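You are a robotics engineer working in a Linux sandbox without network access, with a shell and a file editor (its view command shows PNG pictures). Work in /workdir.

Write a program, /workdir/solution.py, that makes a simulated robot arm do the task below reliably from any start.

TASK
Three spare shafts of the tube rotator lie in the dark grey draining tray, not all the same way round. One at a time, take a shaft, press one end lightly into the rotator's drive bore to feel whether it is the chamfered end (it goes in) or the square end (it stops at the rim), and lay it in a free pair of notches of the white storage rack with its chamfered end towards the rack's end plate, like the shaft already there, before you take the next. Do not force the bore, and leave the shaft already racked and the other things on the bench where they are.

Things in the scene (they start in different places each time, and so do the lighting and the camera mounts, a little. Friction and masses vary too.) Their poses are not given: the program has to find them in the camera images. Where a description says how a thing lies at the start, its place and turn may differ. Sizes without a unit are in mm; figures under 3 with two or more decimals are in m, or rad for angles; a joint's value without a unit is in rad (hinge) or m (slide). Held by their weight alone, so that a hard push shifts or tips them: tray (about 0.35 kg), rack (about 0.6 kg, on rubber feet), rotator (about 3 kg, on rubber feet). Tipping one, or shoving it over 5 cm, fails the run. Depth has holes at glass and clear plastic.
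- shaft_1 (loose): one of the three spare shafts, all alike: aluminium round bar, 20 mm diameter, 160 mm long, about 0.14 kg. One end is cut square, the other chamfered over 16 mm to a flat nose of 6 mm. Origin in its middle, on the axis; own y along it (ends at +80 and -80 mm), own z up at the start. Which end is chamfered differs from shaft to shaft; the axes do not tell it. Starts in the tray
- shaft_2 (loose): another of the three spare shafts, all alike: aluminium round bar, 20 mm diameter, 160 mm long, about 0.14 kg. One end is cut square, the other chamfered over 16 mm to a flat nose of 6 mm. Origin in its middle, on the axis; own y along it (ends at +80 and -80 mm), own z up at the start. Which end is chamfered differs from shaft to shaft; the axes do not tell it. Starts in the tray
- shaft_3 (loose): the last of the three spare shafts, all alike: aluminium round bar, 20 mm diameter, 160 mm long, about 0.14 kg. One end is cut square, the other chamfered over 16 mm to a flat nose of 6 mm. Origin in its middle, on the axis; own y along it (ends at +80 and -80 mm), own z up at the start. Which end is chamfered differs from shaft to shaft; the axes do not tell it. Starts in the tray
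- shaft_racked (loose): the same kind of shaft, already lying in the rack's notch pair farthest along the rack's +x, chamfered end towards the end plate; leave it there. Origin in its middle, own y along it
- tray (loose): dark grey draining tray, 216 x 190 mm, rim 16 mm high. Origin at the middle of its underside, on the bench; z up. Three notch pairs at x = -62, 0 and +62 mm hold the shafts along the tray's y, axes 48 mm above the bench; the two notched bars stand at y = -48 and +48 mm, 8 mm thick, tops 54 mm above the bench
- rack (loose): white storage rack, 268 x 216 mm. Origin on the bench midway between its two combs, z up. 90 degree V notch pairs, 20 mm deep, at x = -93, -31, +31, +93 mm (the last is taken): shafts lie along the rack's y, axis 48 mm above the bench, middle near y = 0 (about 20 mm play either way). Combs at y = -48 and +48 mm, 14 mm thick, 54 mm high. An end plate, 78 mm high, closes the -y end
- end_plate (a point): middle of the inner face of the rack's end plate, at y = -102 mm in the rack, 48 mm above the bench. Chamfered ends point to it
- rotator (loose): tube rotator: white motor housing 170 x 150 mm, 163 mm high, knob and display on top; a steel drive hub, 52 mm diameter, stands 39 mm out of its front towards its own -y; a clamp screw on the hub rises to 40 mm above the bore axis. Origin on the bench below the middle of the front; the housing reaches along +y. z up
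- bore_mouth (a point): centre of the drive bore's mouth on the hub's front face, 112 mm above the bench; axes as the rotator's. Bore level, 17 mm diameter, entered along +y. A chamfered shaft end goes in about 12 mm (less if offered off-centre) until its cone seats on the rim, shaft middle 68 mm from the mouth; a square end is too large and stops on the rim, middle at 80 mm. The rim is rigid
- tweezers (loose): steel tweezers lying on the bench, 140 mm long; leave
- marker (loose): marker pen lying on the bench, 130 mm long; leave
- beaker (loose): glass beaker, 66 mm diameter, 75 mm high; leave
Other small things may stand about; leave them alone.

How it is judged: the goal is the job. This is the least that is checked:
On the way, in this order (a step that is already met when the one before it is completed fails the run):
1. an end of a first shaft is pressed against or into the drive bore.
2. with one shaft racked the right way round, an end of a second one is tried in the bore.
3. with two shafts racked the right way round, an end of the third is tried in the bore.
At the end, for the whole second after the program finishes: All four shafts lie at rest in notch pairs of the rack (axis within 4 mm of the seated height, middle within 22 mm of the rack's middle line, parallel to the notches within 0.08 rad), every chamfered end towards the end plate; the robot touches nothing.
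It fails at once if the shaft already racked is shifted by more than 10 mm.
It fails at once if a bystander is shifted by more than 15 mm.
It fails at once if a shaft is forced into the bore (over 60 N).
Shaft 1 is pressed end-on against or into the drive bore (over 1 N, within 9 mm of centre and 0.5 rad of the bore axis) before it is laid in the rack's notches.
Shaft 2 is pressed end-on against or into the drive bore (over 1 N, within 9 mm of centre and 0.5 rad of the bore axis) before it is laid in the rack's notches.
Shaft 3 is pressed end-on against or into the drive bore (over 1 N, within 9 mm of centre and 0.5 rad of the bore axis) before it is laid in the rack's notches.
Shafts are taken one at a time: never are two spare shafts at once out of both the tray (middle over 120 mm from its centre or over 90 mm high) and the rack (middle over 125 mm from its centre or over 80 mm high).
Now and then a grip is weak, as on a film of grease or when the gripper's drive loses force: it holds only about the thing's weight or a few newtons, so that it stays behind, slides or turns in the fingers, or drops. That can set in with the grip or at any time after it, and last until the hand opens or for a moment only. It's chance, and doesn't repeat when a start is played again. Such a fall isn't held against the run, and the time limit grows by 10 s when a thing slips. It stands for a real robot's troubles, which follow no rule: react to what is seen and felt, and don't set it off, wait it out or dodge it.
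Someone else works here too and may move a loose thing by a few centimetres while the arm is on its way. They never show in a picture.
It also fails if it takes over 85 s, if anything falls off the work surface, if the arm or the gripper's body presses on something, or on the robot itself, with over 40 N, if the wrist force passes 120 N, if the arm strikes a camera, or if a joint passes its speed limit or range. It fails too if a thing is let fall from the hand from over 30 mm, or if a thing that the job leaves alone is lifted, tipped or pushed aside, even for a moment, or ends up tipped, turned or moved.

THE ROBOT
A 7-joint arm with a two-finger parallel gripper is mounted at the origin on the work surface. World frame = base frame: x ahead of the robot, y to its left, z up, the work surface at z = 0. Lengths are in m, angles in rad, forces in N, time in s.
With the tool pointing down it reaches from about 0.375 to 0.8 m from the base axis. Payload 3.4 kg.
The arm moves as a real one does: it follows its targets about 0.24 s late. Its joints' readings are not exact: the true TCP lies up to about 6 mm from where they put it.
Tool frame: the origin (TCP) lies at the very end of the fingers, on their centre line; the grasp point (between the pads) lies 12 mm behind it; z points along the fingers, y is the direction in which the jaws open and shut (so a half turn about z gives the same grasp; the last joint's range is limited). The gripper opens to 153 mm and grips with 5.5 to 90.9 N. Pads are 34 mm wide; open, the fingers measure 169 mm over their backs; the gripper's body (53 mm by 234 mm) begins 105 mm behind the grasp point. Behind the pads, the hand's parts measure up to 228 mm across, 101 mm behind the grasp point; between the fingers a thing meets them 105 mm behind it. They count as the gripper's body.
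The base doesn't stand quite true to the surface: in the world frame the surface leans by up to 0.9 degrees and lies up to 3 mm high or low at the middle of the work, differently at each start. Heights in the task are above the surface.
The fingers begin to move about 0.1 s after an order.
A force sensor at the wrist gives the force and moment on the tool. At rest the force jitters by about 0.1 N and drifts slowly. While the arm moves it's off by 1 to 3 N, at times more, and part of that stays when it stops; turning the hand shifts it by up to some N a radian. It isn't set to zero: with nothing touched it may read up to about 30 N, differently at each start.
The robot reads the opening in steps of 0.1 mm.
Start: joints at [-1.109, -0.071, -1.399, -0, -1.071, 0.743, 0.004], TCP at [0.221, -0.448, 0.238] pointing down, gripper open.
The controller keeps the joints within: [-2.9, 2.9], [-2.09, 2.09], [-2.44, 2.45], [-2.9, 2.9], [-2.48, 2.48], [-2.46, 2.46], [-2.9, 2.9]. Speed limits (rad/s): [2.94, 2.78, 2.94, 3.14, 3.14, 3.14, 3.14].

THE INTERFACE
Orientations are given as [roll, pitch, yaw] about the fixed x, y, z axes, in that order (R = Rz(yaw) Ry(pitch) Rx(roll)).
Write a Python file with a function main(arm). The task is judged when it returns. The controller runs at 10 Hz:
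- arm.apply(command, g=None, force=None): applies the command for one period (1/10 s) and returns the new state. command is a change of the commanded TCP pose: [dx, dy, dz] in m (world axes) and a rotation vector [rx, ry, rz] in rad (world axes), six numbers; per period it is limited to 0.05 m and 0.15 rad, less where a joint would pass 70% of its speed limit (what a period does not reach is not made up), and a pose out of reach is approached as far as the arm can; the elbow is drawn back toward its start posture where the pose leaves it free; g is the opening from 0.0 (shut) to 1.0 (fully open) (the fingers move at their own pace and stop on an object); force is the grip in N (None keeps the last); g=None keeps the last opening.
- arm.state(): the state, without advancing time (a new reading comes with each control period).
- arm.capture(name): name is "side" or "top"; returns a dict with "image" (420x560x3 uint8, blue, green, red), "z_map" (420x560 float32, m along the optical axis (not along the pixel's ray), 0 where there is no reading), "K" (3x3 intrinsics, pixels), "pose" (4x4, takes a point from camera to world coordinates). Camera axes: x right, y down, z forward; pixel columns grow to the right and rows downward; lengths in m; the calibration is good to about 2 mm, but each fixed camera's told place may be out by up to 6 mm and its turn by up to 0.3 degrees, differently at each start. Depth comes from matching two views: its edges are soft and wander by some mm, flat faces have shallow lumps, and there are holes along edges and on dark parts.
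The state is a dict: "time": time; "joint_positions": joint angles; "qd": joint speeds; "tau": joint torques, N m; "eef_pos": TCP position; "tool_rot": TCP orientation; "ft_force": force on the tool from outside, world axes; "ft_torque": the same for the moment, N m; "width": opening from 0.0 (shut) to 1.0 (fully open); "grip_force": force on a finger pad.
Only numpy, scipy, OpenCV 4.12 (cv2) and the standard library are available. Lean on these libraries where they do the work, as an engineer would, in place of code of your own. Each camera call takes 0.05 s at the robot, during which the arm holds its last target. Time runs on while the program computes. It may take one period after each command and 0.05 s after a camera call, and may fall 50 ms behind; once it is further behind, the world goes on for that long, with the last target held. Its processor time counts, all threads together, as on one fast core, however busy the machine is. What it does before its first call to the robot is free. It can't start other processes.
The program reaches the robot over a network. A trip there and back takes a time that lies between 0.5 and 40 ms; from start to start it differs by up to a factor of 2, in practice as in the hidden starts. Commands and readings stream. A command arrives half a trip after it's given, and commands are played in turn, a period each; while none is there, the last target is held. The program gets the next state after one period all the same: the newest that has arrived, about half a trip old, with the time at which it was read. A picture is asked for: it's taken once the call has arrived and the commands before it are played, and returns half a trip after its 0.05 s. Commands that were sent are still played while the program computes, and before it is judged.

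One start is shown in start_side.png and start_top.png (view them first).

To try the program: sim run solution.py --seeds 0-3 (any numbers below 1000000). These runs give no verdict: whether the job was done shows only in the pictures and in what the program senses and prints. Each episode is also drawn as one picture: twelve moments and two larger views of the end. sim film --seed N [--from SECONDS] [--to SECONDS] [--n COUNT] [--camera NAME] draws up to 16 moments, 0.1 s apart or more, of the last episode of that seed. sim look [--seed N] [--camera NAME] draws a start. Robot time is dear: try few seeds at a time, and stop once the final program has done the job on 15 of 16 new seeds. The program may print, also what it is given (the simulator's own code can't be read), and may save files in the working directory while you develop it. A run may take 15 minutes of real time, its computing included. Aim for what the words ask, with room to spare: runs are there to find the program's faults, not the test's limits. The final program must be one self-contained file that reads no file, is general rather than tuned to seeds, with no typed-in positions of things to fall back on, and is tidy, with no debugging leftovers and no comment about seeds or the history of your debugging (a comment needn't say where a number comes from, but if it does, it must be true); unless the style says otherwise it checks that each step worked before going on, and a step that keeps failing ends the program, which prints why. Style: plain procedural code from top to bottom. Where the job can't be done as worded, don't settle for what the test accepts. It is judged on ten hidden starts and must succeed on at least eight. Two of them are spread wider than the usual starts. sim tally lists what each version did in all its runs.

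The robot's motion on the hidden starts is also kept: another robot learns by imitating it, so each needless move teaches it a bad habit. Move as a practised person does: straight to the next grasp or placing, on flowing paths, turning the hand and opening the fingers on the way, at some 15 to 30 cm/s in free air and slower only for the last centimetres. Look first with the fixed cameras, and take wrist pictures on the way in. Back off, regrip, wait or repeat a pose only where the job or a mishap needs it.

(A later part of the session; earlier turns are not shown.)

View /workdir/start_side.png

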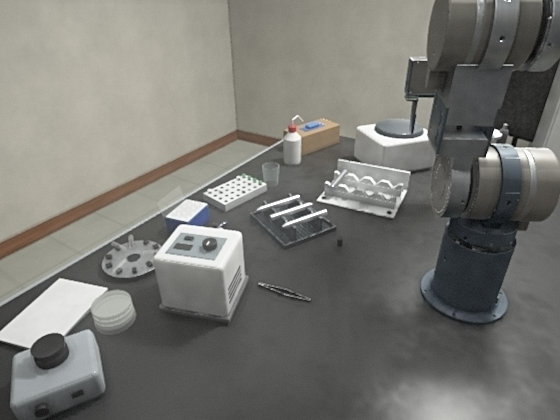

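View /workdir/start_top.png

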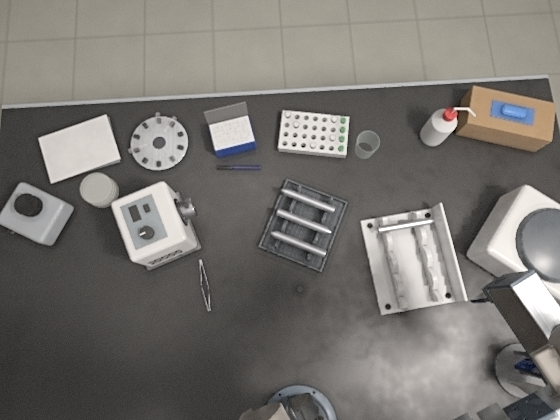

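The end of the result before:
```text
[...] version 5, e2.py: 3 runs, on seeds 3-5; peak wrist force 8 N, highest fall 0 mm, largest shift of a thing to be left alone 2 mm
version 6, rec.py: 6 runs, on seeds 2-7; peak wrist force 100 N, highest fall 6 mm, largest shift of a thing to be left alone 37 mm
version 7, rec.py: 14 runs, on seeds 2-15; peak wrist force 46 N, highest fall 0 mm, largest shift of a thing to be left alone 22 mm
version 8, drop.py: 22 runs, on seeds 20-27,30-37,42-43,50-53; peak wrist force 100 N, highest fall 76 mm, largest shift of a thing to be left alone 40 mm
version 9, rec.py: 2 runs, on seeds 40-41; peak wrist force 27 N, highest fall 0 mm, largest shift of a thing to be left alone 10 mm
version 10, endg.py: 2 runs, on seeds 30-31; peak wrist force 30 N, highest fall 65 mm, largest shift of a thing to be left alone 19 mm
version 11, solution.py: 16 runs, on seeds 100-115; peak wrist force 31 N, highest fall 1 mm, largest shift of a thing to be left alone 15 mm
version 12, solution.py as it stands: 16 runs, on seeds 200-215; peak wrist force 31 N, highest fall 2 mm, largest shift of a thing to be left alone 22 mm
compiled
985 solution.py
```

```bash
cd /workdir && ls -t | head -40; sim --help 2>&1 | head -40; sim tally --help 2>&1 | head; grep -l -E "seed 20[0-9]|seed 21[0-5]" /tmp/bash_jobs.$UID/*/stdout *.log *.txt 2>/dev/null
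```

```text
__pycache__
m1.png
m.png
pics
data
solution.py
t.py
droprange
f2.txt
f1.txt
endg.py
v.py
rec.py
t2.py
strips.pkl
sol2.py
drop.py
an.py
ed.py
e2.py
part1.py
part2.py
per.py
e1.py
p0.py
coarse.pkl
cap.py
start_side.png
start_top.png
usage: sim [-h] {run,look,film,tally} ...

positional arguments:
  {run,look,film,tally}

options:
  -h, --help            show this help message and exit
usage: sim tally [-h] [program]

positional arguments:
  program

options:
  -h, --help  show this help message and exit
```

```bash
cd /workdir && cat f2.txt | cut -c1-260; echo ======; cat f1.txt | cut -c1-260 | head -60; ls pics | tail -30
```

```bash
cd /workdir && grep -l -i -E "left alone|shift" /tmp/bash_jobs.$UID/*/stdout 2>/dev/null | head -30; grep -h -i -E "left alone" /tmp/bash_jobs.$UID/*/stdout | cut -c1-260 | tail -40
```

```text
seed 108: ran (37.01 s, 0.27 s of it while the program computed)
  peaks (forces smoothed over 0.04 s; joint_speed as a share of its limit): {'wrist_N': 16.41, 'joint_speed': 0.59}; upsets: ['rotator was moved 27 mm at 5.0 s']
  printed:
    the rotator has been moved by 27 mm
    chamfered end: it goes in
    chamfered end: it goes in
    square end: it stops at the rim
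    all three shafts are racked
seed 109: ran (34.69 s, 0.28 s of it while the program computed)
  peaks (forces smoothed over 0.04 s; joint_speed as a share of its limit): {'wrist_N': 13.08, 'joint_speed': 0.57}
  printed:
    square end: it stops at the rim
    chamfered end: it goes in
    chamfered end: it goes in
    all three shafts are racked
seed 110: ran (35.89 s, 0.28 s of it while the program computed)
  peaks (forces smoothed over 0.04 s; joint_speed as a share of its limit): {'wrist_N': 14.03, 'joint_speed': 0.57}
  printed:
    chamfered end: it goes in
    square end: it stops at the rim
    chamfered end: it goes in
    all three shafts are racked
seed 111: ran (36.23 s, 0.26 s of it while the program computed)
  peaks (forces smoothed over 0.04 s; joint_speed as a share of its limit): {'wrist_N': 19.64, 'joint_speed': 0.57}
  printed:
    chamfered end: it goes in
    chamfered end: it goes in
    square end: it stops at the rim
    all three shafts are racked
seed 112: ran (38.13 s, 0.26 s of it while the program computed)
  peaks (forces smoothed over 0.04 s; joint_speed as a share of its limit): {'wrist_N': 25.8, 'joint_speed': 0.61}
  printed:
    4.0 s: the grip has gone weak
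    square end: it stops at the rim
    chamfered end: it goes in
    chamfered end: it goes in
    all three shafts are racked
seed 113: ran (35.61 s, 0.25 s of it while the program computed)
  peaks (forces smoothed over 0.04 s; joint_speed as a share of its limit): {'wrist_N': 26.5, 'joint_speed': 0.51}
  printed:
    3.9 s: the grip has gone weak
    chamfered end: it goes in
    chamfered end: it goes in
    square end: it stops at the rim
    all three shafts are racked
seed 114: ran (35.57 s, 0.28 s of it while the program computed)
  peaks (forces smoothed over 0.04 s; joint_speed as a share of its limit): {'wrist_N': 14.61, 'joint_speed': 0.52}
  printed:
    square end: it stops at the rim
    12.9 s: the grip has gone weak
    chamfered end: it goes in
    chamfered end: it goes in
    all three shafts are racked
seed 115: ran (38.23 s, 0.27 s of it while the program computed)
  peaks (forces smoothed over 0.04 s; joint_speed as a share of its limit): {'wrist_N': 12.35, 'joint_speed': 0.6}
  printed:
    chamfered end: it goes in
    square end: it stops at the rim
    26.4 s: the grip has gone weak
    chamfered end: it goes in
    all three shafts are racked
seed 108 drawn, picture: /workdir/pics/film_80_108.png
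seed 109 drawn, picture: /workdir/pics/film_80_109.png
seed 110 drawn, picture: /workdir/pics/film_80_110.png
seed 111 drawn, picture: /workdir/pics/film_80_111.png
seed 112 drawn, picture: /workdir/pics/film_80_112.png
seed 113 drawn, picture: /workdir/pics/film_80_113.png
seed 114 drawn, picture: /workdir/pics/film_80_114.png
seed 115 drawn, picture: /workdir/pics/film_80_115.png
8 run
======
seed 100: ran (38.63 s, 0.27 s of it while the program computed)
  peaks (forces smoothed over 0.04 s; joint_speed as a share of its limit): {'wrist_N': 20.84, 'joint_speed': 0.55}
  printed:
    chamfered end: it goes in
    square end: it stops at the rim
    26.1 s: the grip has gone weak
    chamfered end: it goes in
    all three shafts are racked
seed 101: ran (35.68 s, 0.26 s of it while the program computed)
  peaks (forces smoothed over 0.04 s; joint_speed as a share of its limit): {'wrist_N': 12.26, 'joint_speed': 0.58}
  printed:
    square end: it stops at the rim
    chamfered end: it goes in
    chamfered end: it goes in
    all three shafts are racked
seed 102: ran (36.37 s, 0.25 s of it while the program computed)
  peaks (forces smoothed over 0.04 s; joint_speed as a share of its limit): {'wrist_N': 17.77, 'joint_speed': 0.57}; upsets: ['rotator was moved 26 mm at 4.7 s']
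  printed:
    the rotator has been moved by 26 mm
    chamfered end: it goes in
    chamfered end: it goes in
    square end: it stops at the rim
    all three shafts are racked
seed 103: ran (35.56 s, 0.26 s of it while the program computed)
  peaks (forces smoothed over 0.04 s; joint_speed as a share of its limit): {'wrist_N': 30.87, 'joint_speed': 0.54}; upsets: ['rotator was moved 18 mm at 4.6 s']
  printed:
    the rotator has been moved by 18 mm
    chamfered end: it goes in
    chamfered end: it goes in
    square end: it stops at the rim
    all three shafts are racked
seed 104: ran (42.71 s, 0.35 s of it while the program computed)
  peaks (forces smoothed over 0.04 s; joint_speed as a share of its limit): {'wrist_N': 20.62, 'joint_speed': 0.58}
  printed:
    0.1 s: a shaft is missing from the tray
    chamfered end: it goes in
    17.2 s: the grip has gone weak
    chamfered end: it goes in
    square end: it stops at the rim
    all three shafts are racked
seed 105: ran (35.18 s, 0.27 s of it while the program computed)
  peaks (forces smoothed over 0.04 s; joint_speed as a share of its limit): {'wrist_N': 29.0, 'joint_speed': 0.56}; upsets: ['rotator was moved 29 mm at 2.9 s']
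  printed:
    the rotator has been moved by 29 mm
    square end: it stops at the rim
    chamfered end: it goes in
    chamfered end: it goes in
    all three shafts are racked
seed 106: ran (36.03 s, 0.27 s of it while the program computed)
  peaks (forces smoothed over 0.04 s; joint_speed as a share of its limit): {'wrist_N': 21.1, 'joint_speed': 0.54}
  printed:
    3.8 s: the grip has gone weak
    square end: it stops at the rim
    chamfered end: it goes in
    chamfered end: it goes in
    all three shafts are racked
seed 107: ran (38.37 s, 0.28 s of it while the program computed)
  peaks (forces smoothed over 0.04 s; joint_speed as a share of its limit): {'wrist_N': 29.79, 'joint_speed': 0.59}
  printed:
    chamfered end: it goes in
film_72_101.png
film_72_102.png
film_72_103.png
film_72_104.png
film_72_105.png
film_72_106.png
film_72_107.png
film_80_108.png
film_80_109.png
film_80_110.png
film_80_111.png
film_80_112.png
film_80_113.png
film_80_114.png
film_80_115.png
film_85_50.png
film_85_51.png
film_85_52.png
film_85_53.png
film_93_200.png
film_93_201.png
film_93_202.png
film_93_203.png
film_93_204.png
film_93_205.png
film_93_206.png
film_93_207.png
part_0_3.png
part_1_2.png
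part_2_2.png
```

```bash
cd /workdir && ls /tmp/bash_jobs.$UID | wc -l; grep -rl "seed 20[0-9]" /tmp /workdir --include=* -I 2>/dev/null | grep -v bash_jobs.*$(basename $PWD) | head; ls -la droprange pics | head -20; ls pics | grep -E "_2[01][0-9]\.png"; sed -n 1,200p solution.py
```

```text
1
-rw-r--r-- 1 agent agent    9 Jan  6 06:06 droprange

pics:
total 154836
drwxr-xr-x 2 agent agent    4096 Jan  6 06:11 .
drwxr-xr-x 5 agent agent    4096 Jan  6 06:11 ..
-rw-r--r-- 1 agent agent 1900502 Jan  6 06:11 film_101_208.png
-rw-r--r-- 1 agent agent 1801817 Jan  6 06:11 film_101_209.png
-rw-r--r-- 1 agent agent 1883245 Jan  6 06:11 film_101_210.png
-rw-r--r-- 1 agent agent 1880083 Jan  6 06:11 film_101_211.png
-rw-r--r-- 1 agent agent 1843940 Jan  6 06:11 film_101_212.png
-rw-r--r-- 1 agent agent 1867654 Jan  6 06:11 film_101_213.png
-rw-r--r-- 1 agent agent 1737649 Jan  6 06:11 film_101_214.png
-rw-r--r-- 1 agent agent 1897127 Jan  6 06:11 film_101_215.png
-rw-r--r-- 1 agent agent 1567681 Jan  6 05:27 film_17_1.png
-rw-r--r-- 1 agent agent 1845366 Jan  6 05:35 film_19_0.png
-rw-r--r-- 1 agent agent 1632941 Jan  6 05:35 film_19_1.png
-rw-r--r-- 1 agent agent 1702880 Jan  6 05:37 film_22_3.png
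-rw-r--r-- 1 agent agent 1742840 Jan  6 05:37 film_22_4.png
-rw-r--r-- 1 agent agent 1812237 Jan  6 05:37 film_22_5.png
film_101_208.png
film_101_209.png
film_101_210.png
film_101_211.png
film_101_212.png
film_101_213.png
film_101_214.png
film_101_215.png
film_93_200.png
film_93_201.png
film_93_202.png
film_93_203.png
film_93_204.png
film_93_205.png
film_93_206.png
film_93_207.png
"""Try three shafts in the rotator's bore and rack each with its chamfer towards the end plate.

All planning is done in the scene frame, whose z = 0 is the bench as the top camera sees it.
The top camera finds the things while the arm is elsewhere. The side camera, which still sees
them with the arm over them, checks each just before it is approached and measures where the
hand really is. Which end is chamfered is felt in the bore; the shaft's outline in the top
picture serves as a check on what is felt.

The pose of the tray, rack or rotator is (x, y, yaw). That of a shaft or of the hand's grasp
point is (x, y, z, yaw, pitch), with own y along the shaft and own x along the jaws' travel.
"""
import cv2
import numpy as np
from scipy.interpolate import BSpline
from scipy.ndimage import gaussian_filter, gaussian_filter1d, map_coordinates
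from scipy.optimize import least_squares
from scipy.spatial import cKDTree
from scipy.spatial.transform import Rotation
from scipy.stats import theilslopes

# The things
RADIUS, HALF = 0.010, 0.080
SEAT_Z = 0.048
TRAY_NOTCHES = (-0.062, 0.0, 0.062)
TRAY_RIM = np.array([0.107, 0.094, 0.016])
BETWEEN_BARS, BEYOND_BARS = 0.016, 0.074  # y in the tray at which the fingers clear its bars
FREE_NOTCHES, TAKEN_NOTCH = (0.031, -0.031, -0.093), 0.093
CLEAR_OF_PLATE = -0.088  # y in the rack up to which the end plate blurs the depth map
SCREWS = np.array([(x, y, 0.011) for x in (-0.115, 0.115) for y in (-0.085, 0.085)])
MOUTH = np.array([0.0, -0.039, 0.112])
CONE_DEPTH = 0.0125
PANEL_CENTRE, PANEL_HALF = np.array([0.0, 0.0835, 0.164]), np.array([0.060, 0.0425, 0.0])

# The hand; heights are above the grasp point
TOOL_DOWN = np.array([[0.0, 1, 0], [1, 0, 0], [0, 0, -1]])
PAD_DEPTH, PAD_HALF = 0.012, 0.017
BODY_CENTRE, BODY_HALF = np.array([0.0, 0.0, 0.160]), np.array([0.1155, 0.0265, 0.055])
SENSOR_HEIGHT = 0.23
STROKE, OPENING, GRIP = 0.153, 0.052, 60.0
WRIST_RANGE = 2.8

# The motion
PERIOD, EXPOSURE = 0.1, 0.05
SPEED, TURN_RATE, ACCELERATION = 0.28, 1.4, 0.7
NEAR_SPEED, WARY_SPEED, CREEP_SPEED = 0.07, 0.03, 0.013
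CARRY_Z, CLEAR_Z, HOVER, LEAD_IN = 0.120, 0.23, 0.045, 0.028
SWING_RADIUS = 0.48
PRESS = 4.0  # N, the resistance that counts as being stopped
BUMP_FORCE, BUMP_MOMENT = 12.0, 1.3
GIVE = 0.0004  # sideways step per period and newton of sideways force
MAX_MISHAPS = 5

CELL = 0.005
UP = np.array([0.0, 0, 1, 0, 0])


class Mishap(Exception):
    """A step did not work out."""


# ---------------------------------------------------------------- geometry

def turn(yaw, pitch=0.0):
    return Rotation.from_euler("xz", [pitch, yaw]).as_matrix()


def to_scene(pose, points):
    return np.asarray(points) @ turn(pose[2]).T + [pose[0], pose[1], 0]


def to_local(pose, points):
    return (np.asarray(points) - [pose[0], pose[1], 0]) @ turn(pose[2])


def relative_to(pose, points):
    """Scene points in the frame of a shaft or of the hand."""
    return (points - pose[:3]) @ turn(*pose[3:])


def at_height(pose, z):
    return np.r_[pose[:2], z, pose[3:]]


def box(points, centre, half):
    """Signed distance to a box."""
    q = np.abs(points - centre) - half
    return np.linalg.norm(np.maximum(q, 0), axis=1) + np.minimum(q.max(axis=1), 0)


def rod(points, centre=0.0, radius=RADIUS, half=HALF):
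    """Signed distance to a cylinder along y."""
    q = points - centre
    return np.maximum(np.hypot(q[:, 0], q[:, 2]) - radius, np.abs(q[:, 1]) - half)


def rotator_shape(points):
    housing = box(points, (0, 0.075, 0.0815), (0.075, 0.065, 0.0715)) - 0.010
    return np.minimum(housing, rod(points, MOUTH * (1, 0.5, 1), 0.026, 0.0195))


def tray_shape(points):
    return box(np.abs(points), (0, 0.048, 0.025), (0.100, 0.004, 0.025))


def rack_shape(points):
    notches = (points[:, 2] - 0.034 - np.abs(points[:, 0] % 0.062 - 0.031)) * np.sqrt(0.5)
    combs = np.maximum(box(np.abs(points), (0, 0.048, 0.027), (0.124, 0.007, 0.027)), notches)
    return np.minimum(combs, box(points, (0, -0.106, 0.039), (0.134, 0.004, 0.039)))


def new_thing(name, shape, band, extent, marks, shafts):
    """The model of a thing.

    band: the heights by which it is recognised; extent: half size of the patch it stands on;
    marks: camera -> refinement of its pose in the colour picture; shafts: notch x -> y of the
    shaft lying there; bias: camera -> how its pose there differs from that in the top view.
    """
    return {"name": name, "shape": shape, "band": band, "extent": extent, "marks": marks,
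            "shafts": shafts, "pose": None, "bias": {"top": 0.0, "side": 0.0}}


def distance(thing, points):
    """Signed distance from points in the thing's frame to it and the shafts lying in it."""
    shafts = [rod(points, (x, y, SEAT_Z)) for x, y in thing["shafts"].items()]
    return np.min([thing["shape"](points)] + shafts, axis=0)


def seat_of(thing, notch, y=0.0):
    """The pose of a shaft lying in a notch pair."""
    return np.r_[to_scene(thing["pose"], (notch, y, SEAT_Z)), thing["pose"][2], 0]


def robust_fit(residuals, start, scale=0.002):
    return least_squares(residuals, start, loss="soft_l1", f_scale=scale, x_scale="jac",
                         ftol=1e-3, max_nfev=15).x


# ---------------------------------------------------------------- pictures

def make_view(camera, shot, frame):
    """A picture with its camera pose and its points over the bench, both in the given frame."""
    pose, K, depth = frame @ shot["pose"], shot["K"], shot["z_map"]
    v, u = np.nonzero(depth)
    z = depth[v, u]
    points = (pose[:3, :3] @ np.linalg.inv(K) @ [u * z, v * z, z]).T + pose[:3, 3]
    on_bench = (points[:, 0] > 0.1) & (points[:, 0] < 0.9) & (np.abs(points[:, 1]) < 0.65)
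    grey = cv2.cvtColor(shot["image"], cv2.COLOR_BGR2GRAY).astype(np.float32)
    return {"camera": camera, "pose": pose, "K": K, "depth": depth, "grey": grey,
            "points": points[on_bench]}


def project(view, points):
    """Rows, columns and depths of scene points."""
    q = (points - view["pose"][:3, 3]) @ view["pose"][:3, :3] @ view["K"].T
    return q[..., 1] / q[..., 2], q[..., 0] / q[..., 2], q[..., 2]


def brightness(view, points):
    return map_coordinates(view["grey"], project(view, points)[:2], order=1)


def hidden(view, points):
    """Which points lie well behind something else."""
    row, col, depth = project(view, points)
    seen = map_coordinates(view["depth"], [row, col], order=0)
    return (seen > 0) & (seen < depth - 0.04)


def points_near(view, place, reach):
    points = view["points"]
    return points[(np.abs(points[:, 0] - place[0]) < reach) & (np.abs(points[:, 1] - place[1]) < reach)]


def bench_frame(view):
    """The transform that takes the bench in this view to z = 0."""
    points = view["points"][::7]
    points = points[(np.abs(points[:, 2]) < 0.03) & (points[:, 0] < 0.8)]
    terms = np.c_[points[:, :2], np.ones(len(points))]
    keep = np.ones(len(points), bool)
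    for band in (0.012, 0.008, 0.005, 0.005, 0.005):
        plane = np.linalg.lstsq(terms[keep], points[keep, 2], rcond=None)[0]
        keep = np.abs(terms @ plane - points[:, 2]) < band
    frame = np.eye(4)
    frame[:3, :3] = Rotation.from_rotvec([-plane[1], plane[0], 0]).as_matrix()
    frame[2, 3] = -plane[2]
    return frame


# ---------------------------------------------------------------- finding the tray, rack and rotator

def match_outline(points, thing, centre, reach, yaws):
    """The rough pose at which the thing's raised and low parts best fit the points' height map."""
    low, high = thing["band"]
    n = int(np.hypot(*thing["extent"]) / CELL)
    grid = np.mgrid[-n:n + 1, -n:n + 1].reshape(2, -1).T * CELL
    raised = distance(thing, np.c_[grid, np.full(len(grid), low + 0.012)]) < 0.002
    floor = ~raised & (np.abs(grid) < thing["extent"]).all(axis=1)
    template = np.float32(raised / raised.sum() - floor / floor.sum()).reshape(2 * n + 1, -1)

    margin = np.int32(np.divide(reach, CELL)) + n
```

```bash
cd /workdir && sim film --help; sim film --seed 200 --n 2 --camera top; ls -t pics | head -3
```

```text
usage: sim film [-h] [--seed SEED] [--from START] [--to STOP] [--n N]
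                [--camera CAMERA]

options:
  -h, --help       show this help message and exit
  --seed SEED
  --from START
  --to STOP
  --n N
  --camera CAMERA
picture: /workdir/pics/part_3_200.png
part_3_200.png
film_101_215.png
film_101_214.png
```

View /workdir/pics/part_3_200.png

```bash
cd /workdir && for s in $(seq 201 215); do sim film --seed $s --n 2 --camera top; done; python3 -c "
import cv2;print(cv2.imread('pics/part_3_200.png').shape)"
```

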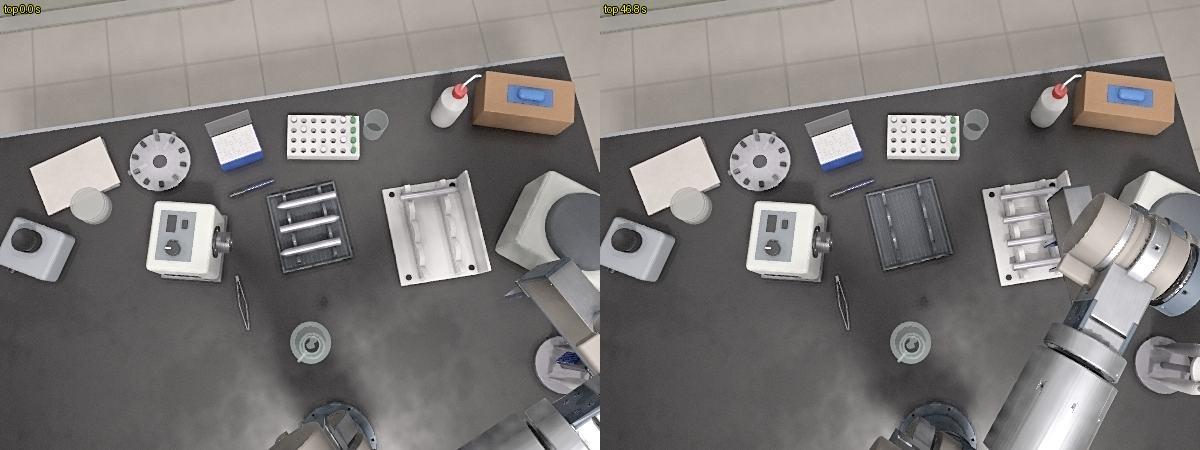

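```text
picture: /workdir/pics/part_4_201.png
picture: /workdir/pics/part_5_202.png
picture: /workdir/pics/part_6_203.png
picture: /workdir/pics/part_7_204.png
picture: /workdir/pics/part_8_205.png
picture: /workdir/pics/part_9_206.png
picture: /workdir/pics/part_10_207.png
picture: /workdir/pics/part_11_208.png
picture: /workdir/pics/part_12_209.png
picture: /workdir/pics/part_13_210.png
picture: /workdir/pics/part_14_211.png
picture: /workdir/pics/part_15_212.png
picture: /workdir/pics/part_16_213.png
picture: /workdir/pics/part_17_214.png
picture: /workdir/pics/part_18_215.png
(450, 1200, 3)
```

```bash
cd /workdir && cat > /tmp/d.py <<'E'
import cv2,glob,numpy as np
T=[]
for s in range(200,216):
    im=cv2.imread(glob.glob(f'pics/part_*_{s}.png')[0]);a,b=im[:,:600],im[:,600:]
    ga,gb=[cv2.cvtColor(x,cv2.COLOR_BGR2GRAY) for x in (a,b)]
    o=np.dstack([gb,gb,ga])[40:400]
    o=np.clip(o*1.3,0,255).astype(np.uint8)
    o=cv2.resize(o,None,fx=1.5,fy=1.5,interpolation=cv2.INTER_CUBIC)
    cv2.putText(o,str(s),(5,25),0,.9,(0,255,255),2);T.append(o)
for k in range(4):
    t=T[4*k:4*k+4];cv2.imwrite(f'/tmp/d{k}.png',np.vstack([np.hstack(t[:2]),np.hstack(t[2:])]))
E
python3 /tmp/d.py
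```

View /tmp/d0.png

View /tmp/d1.png

View /tmp/d2.png

View /tmp/d3.png

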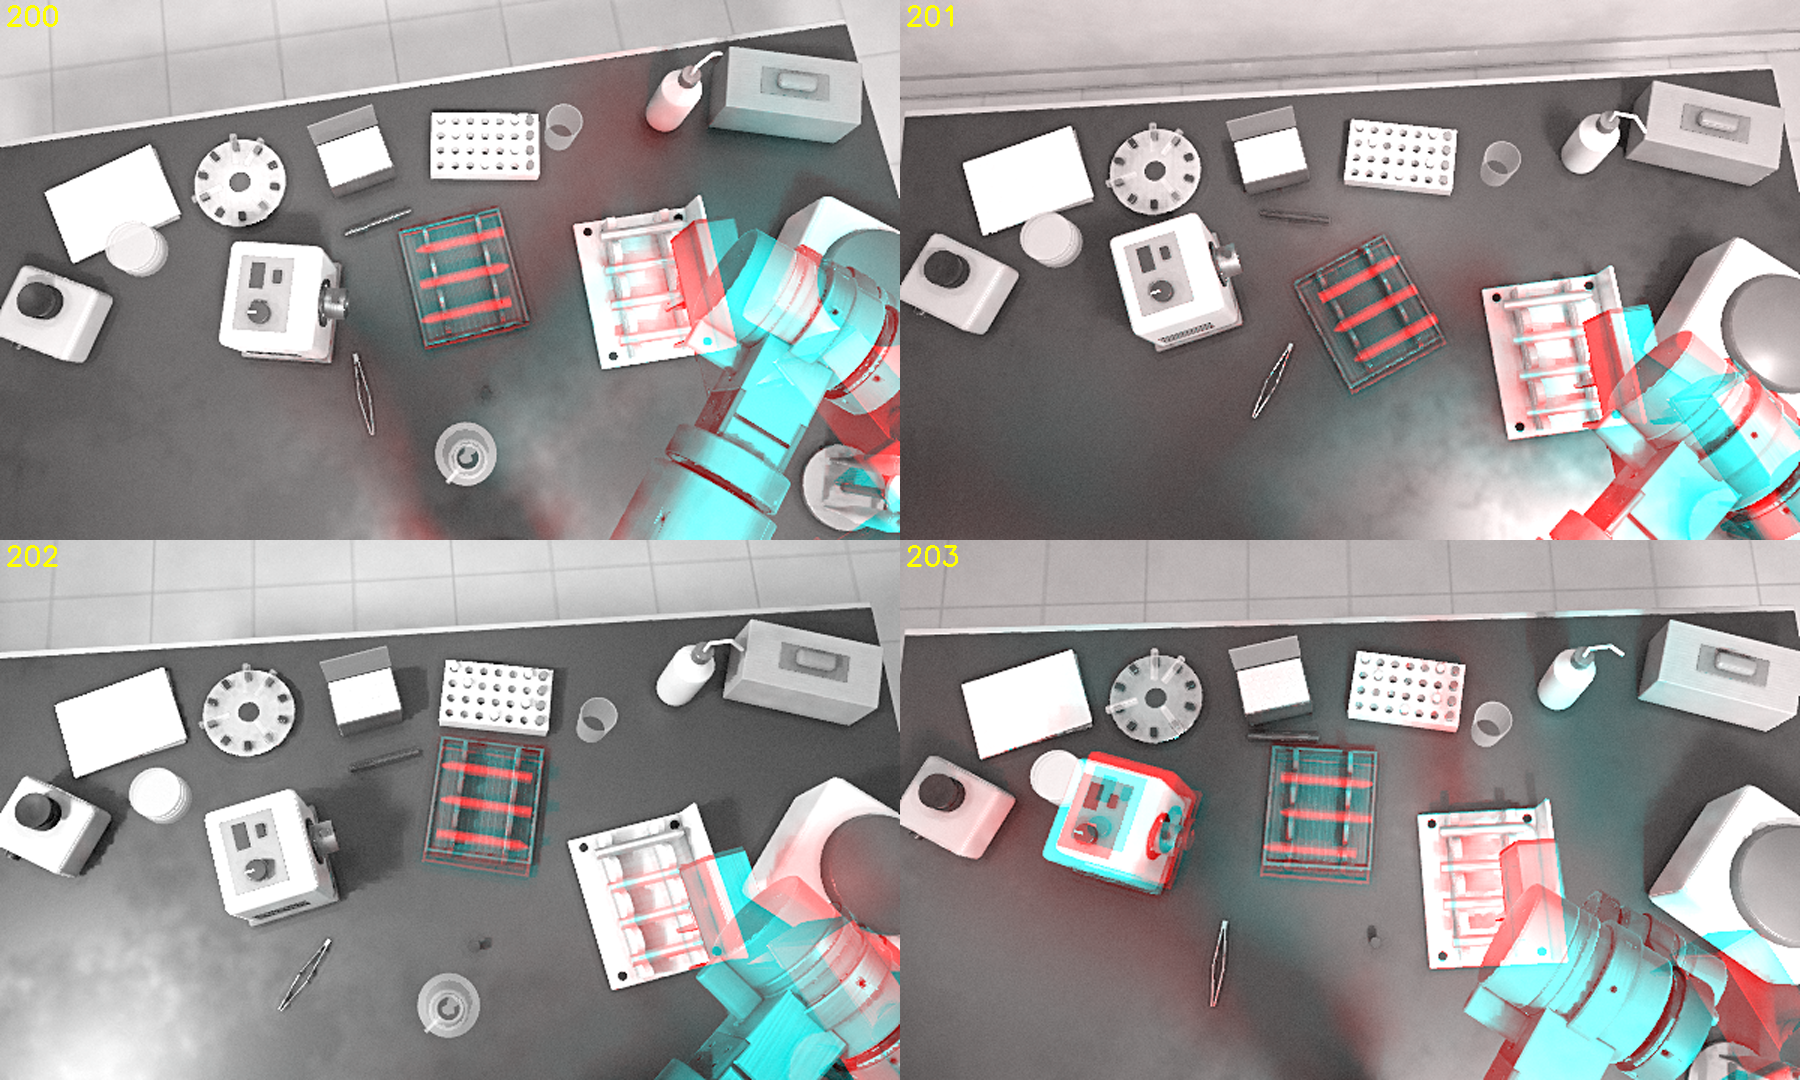

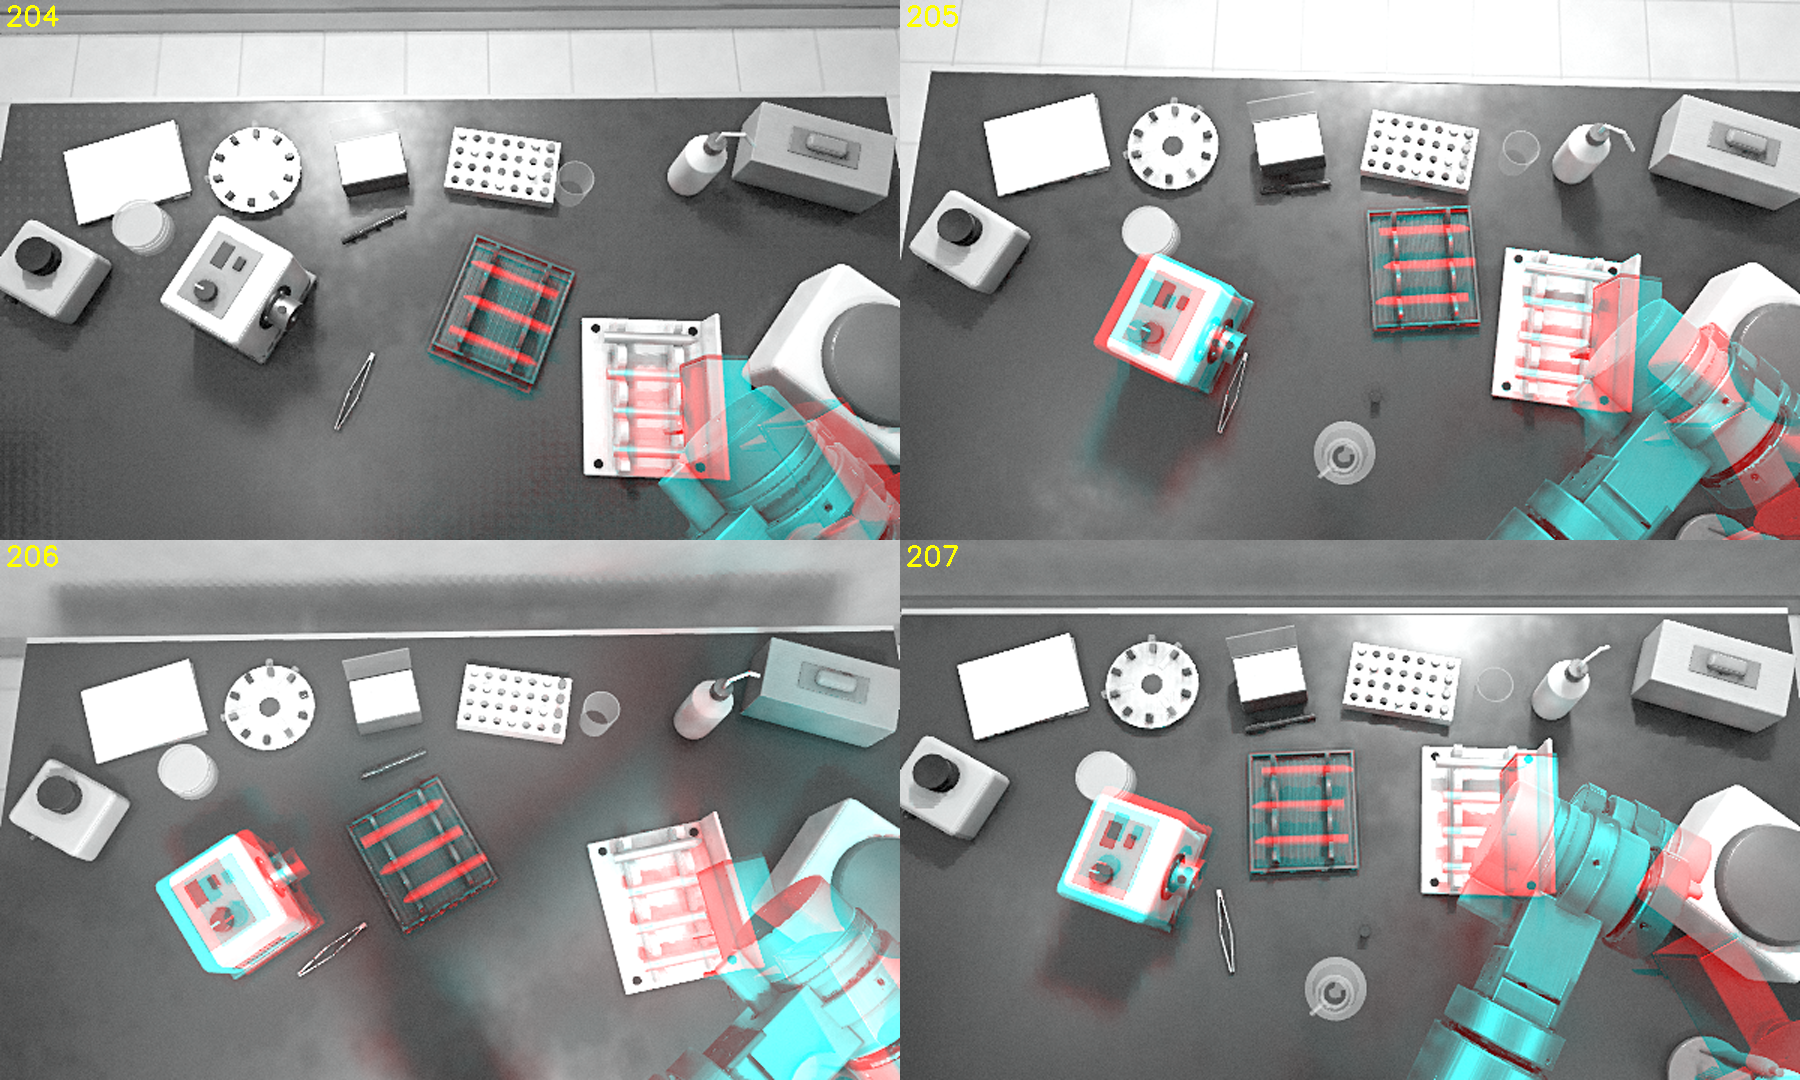

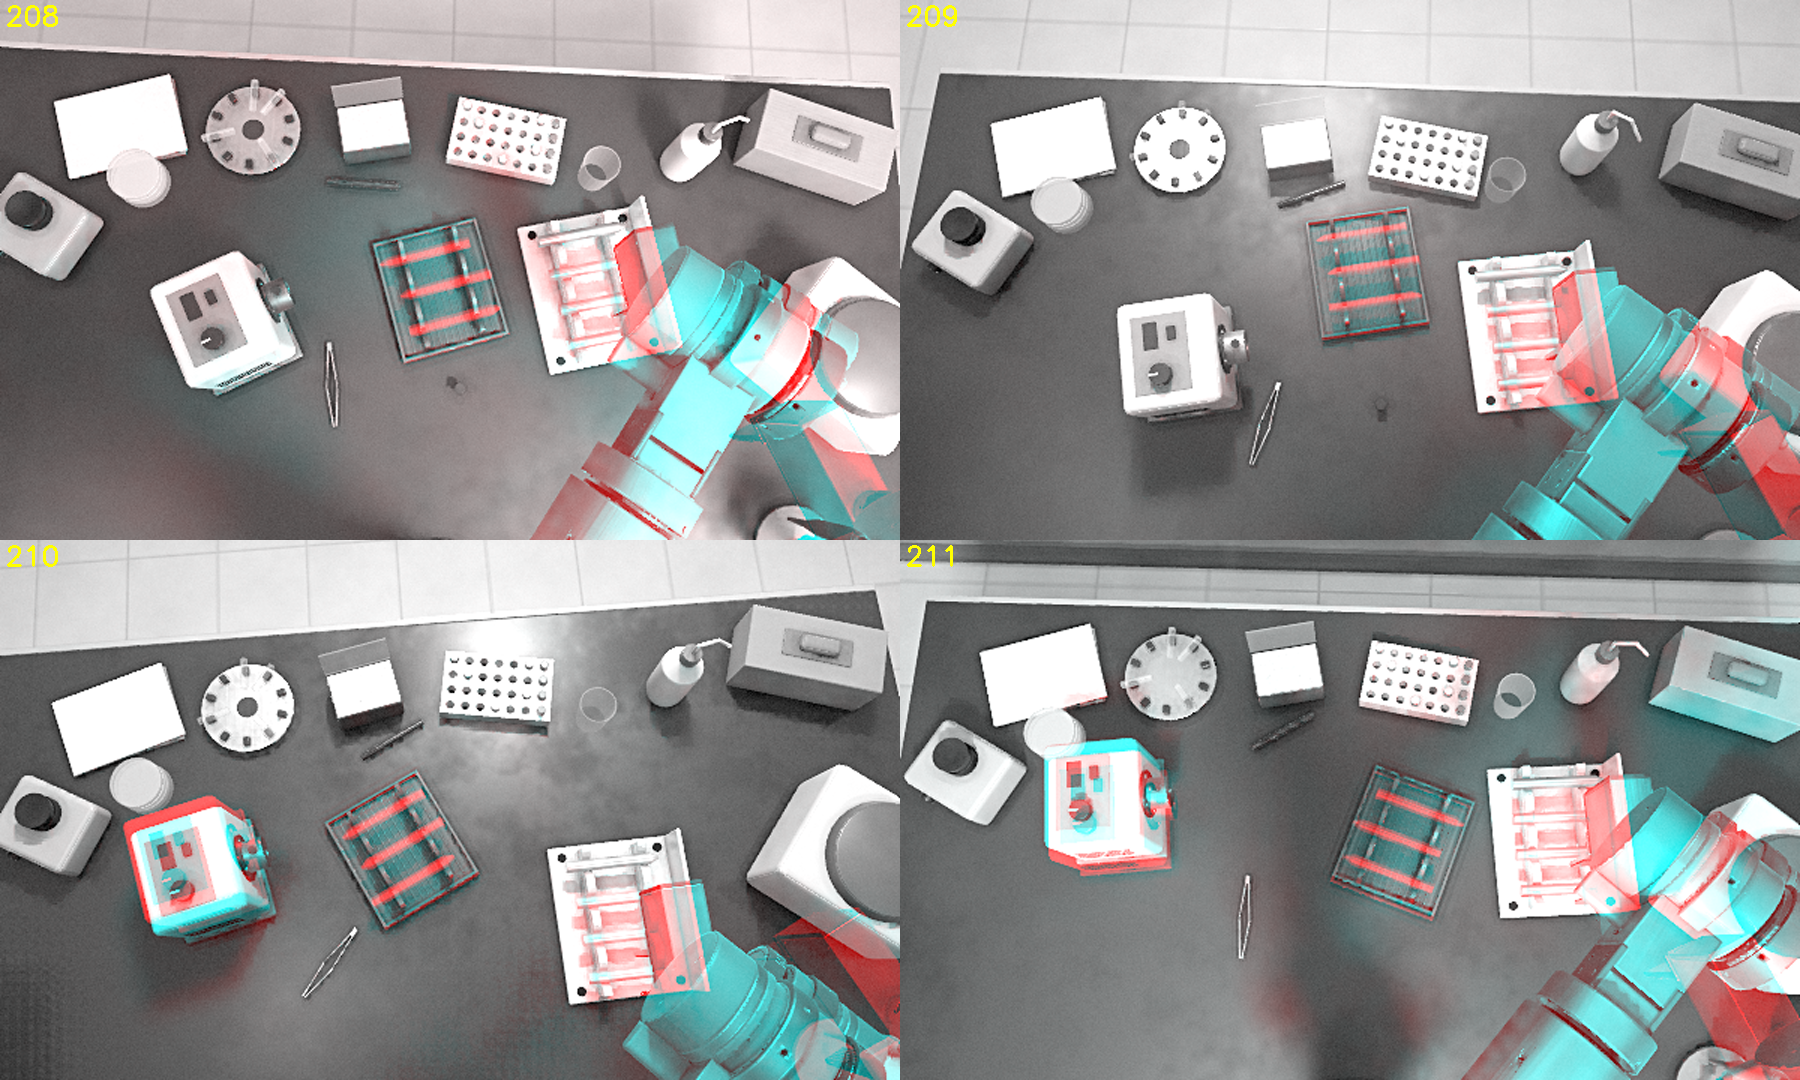

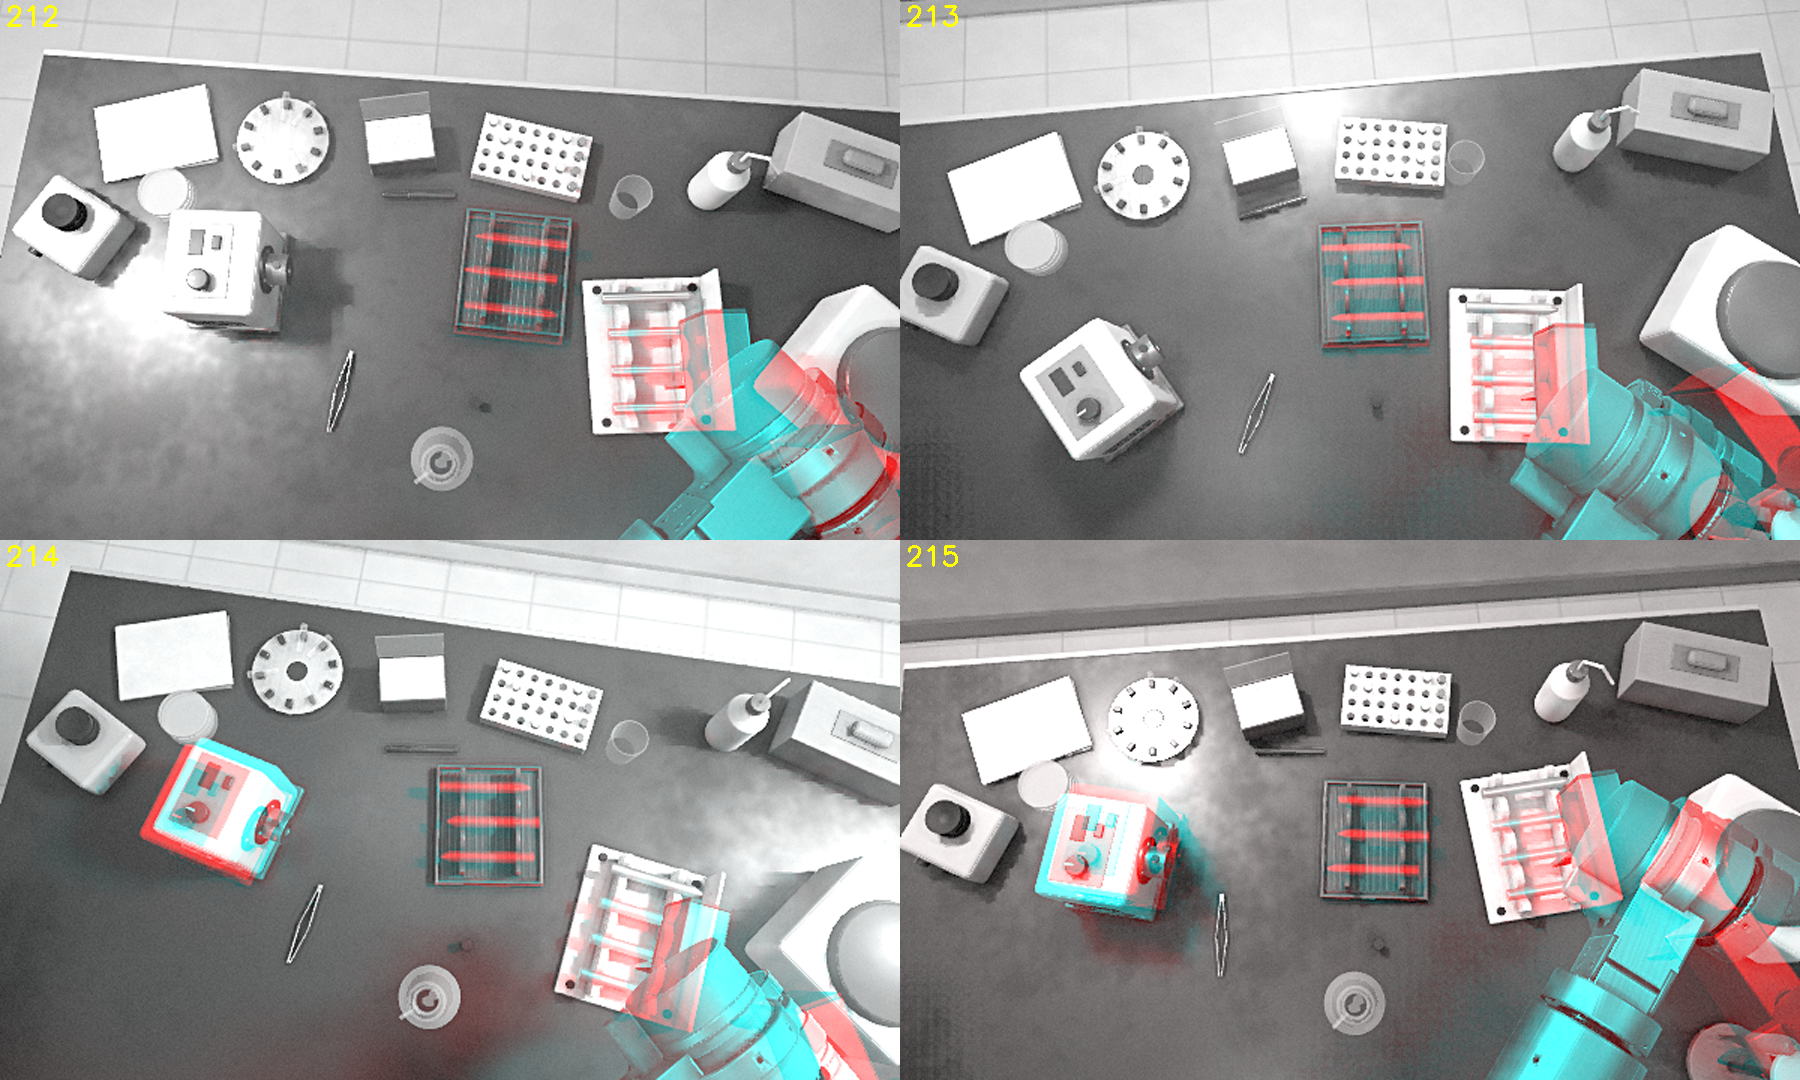

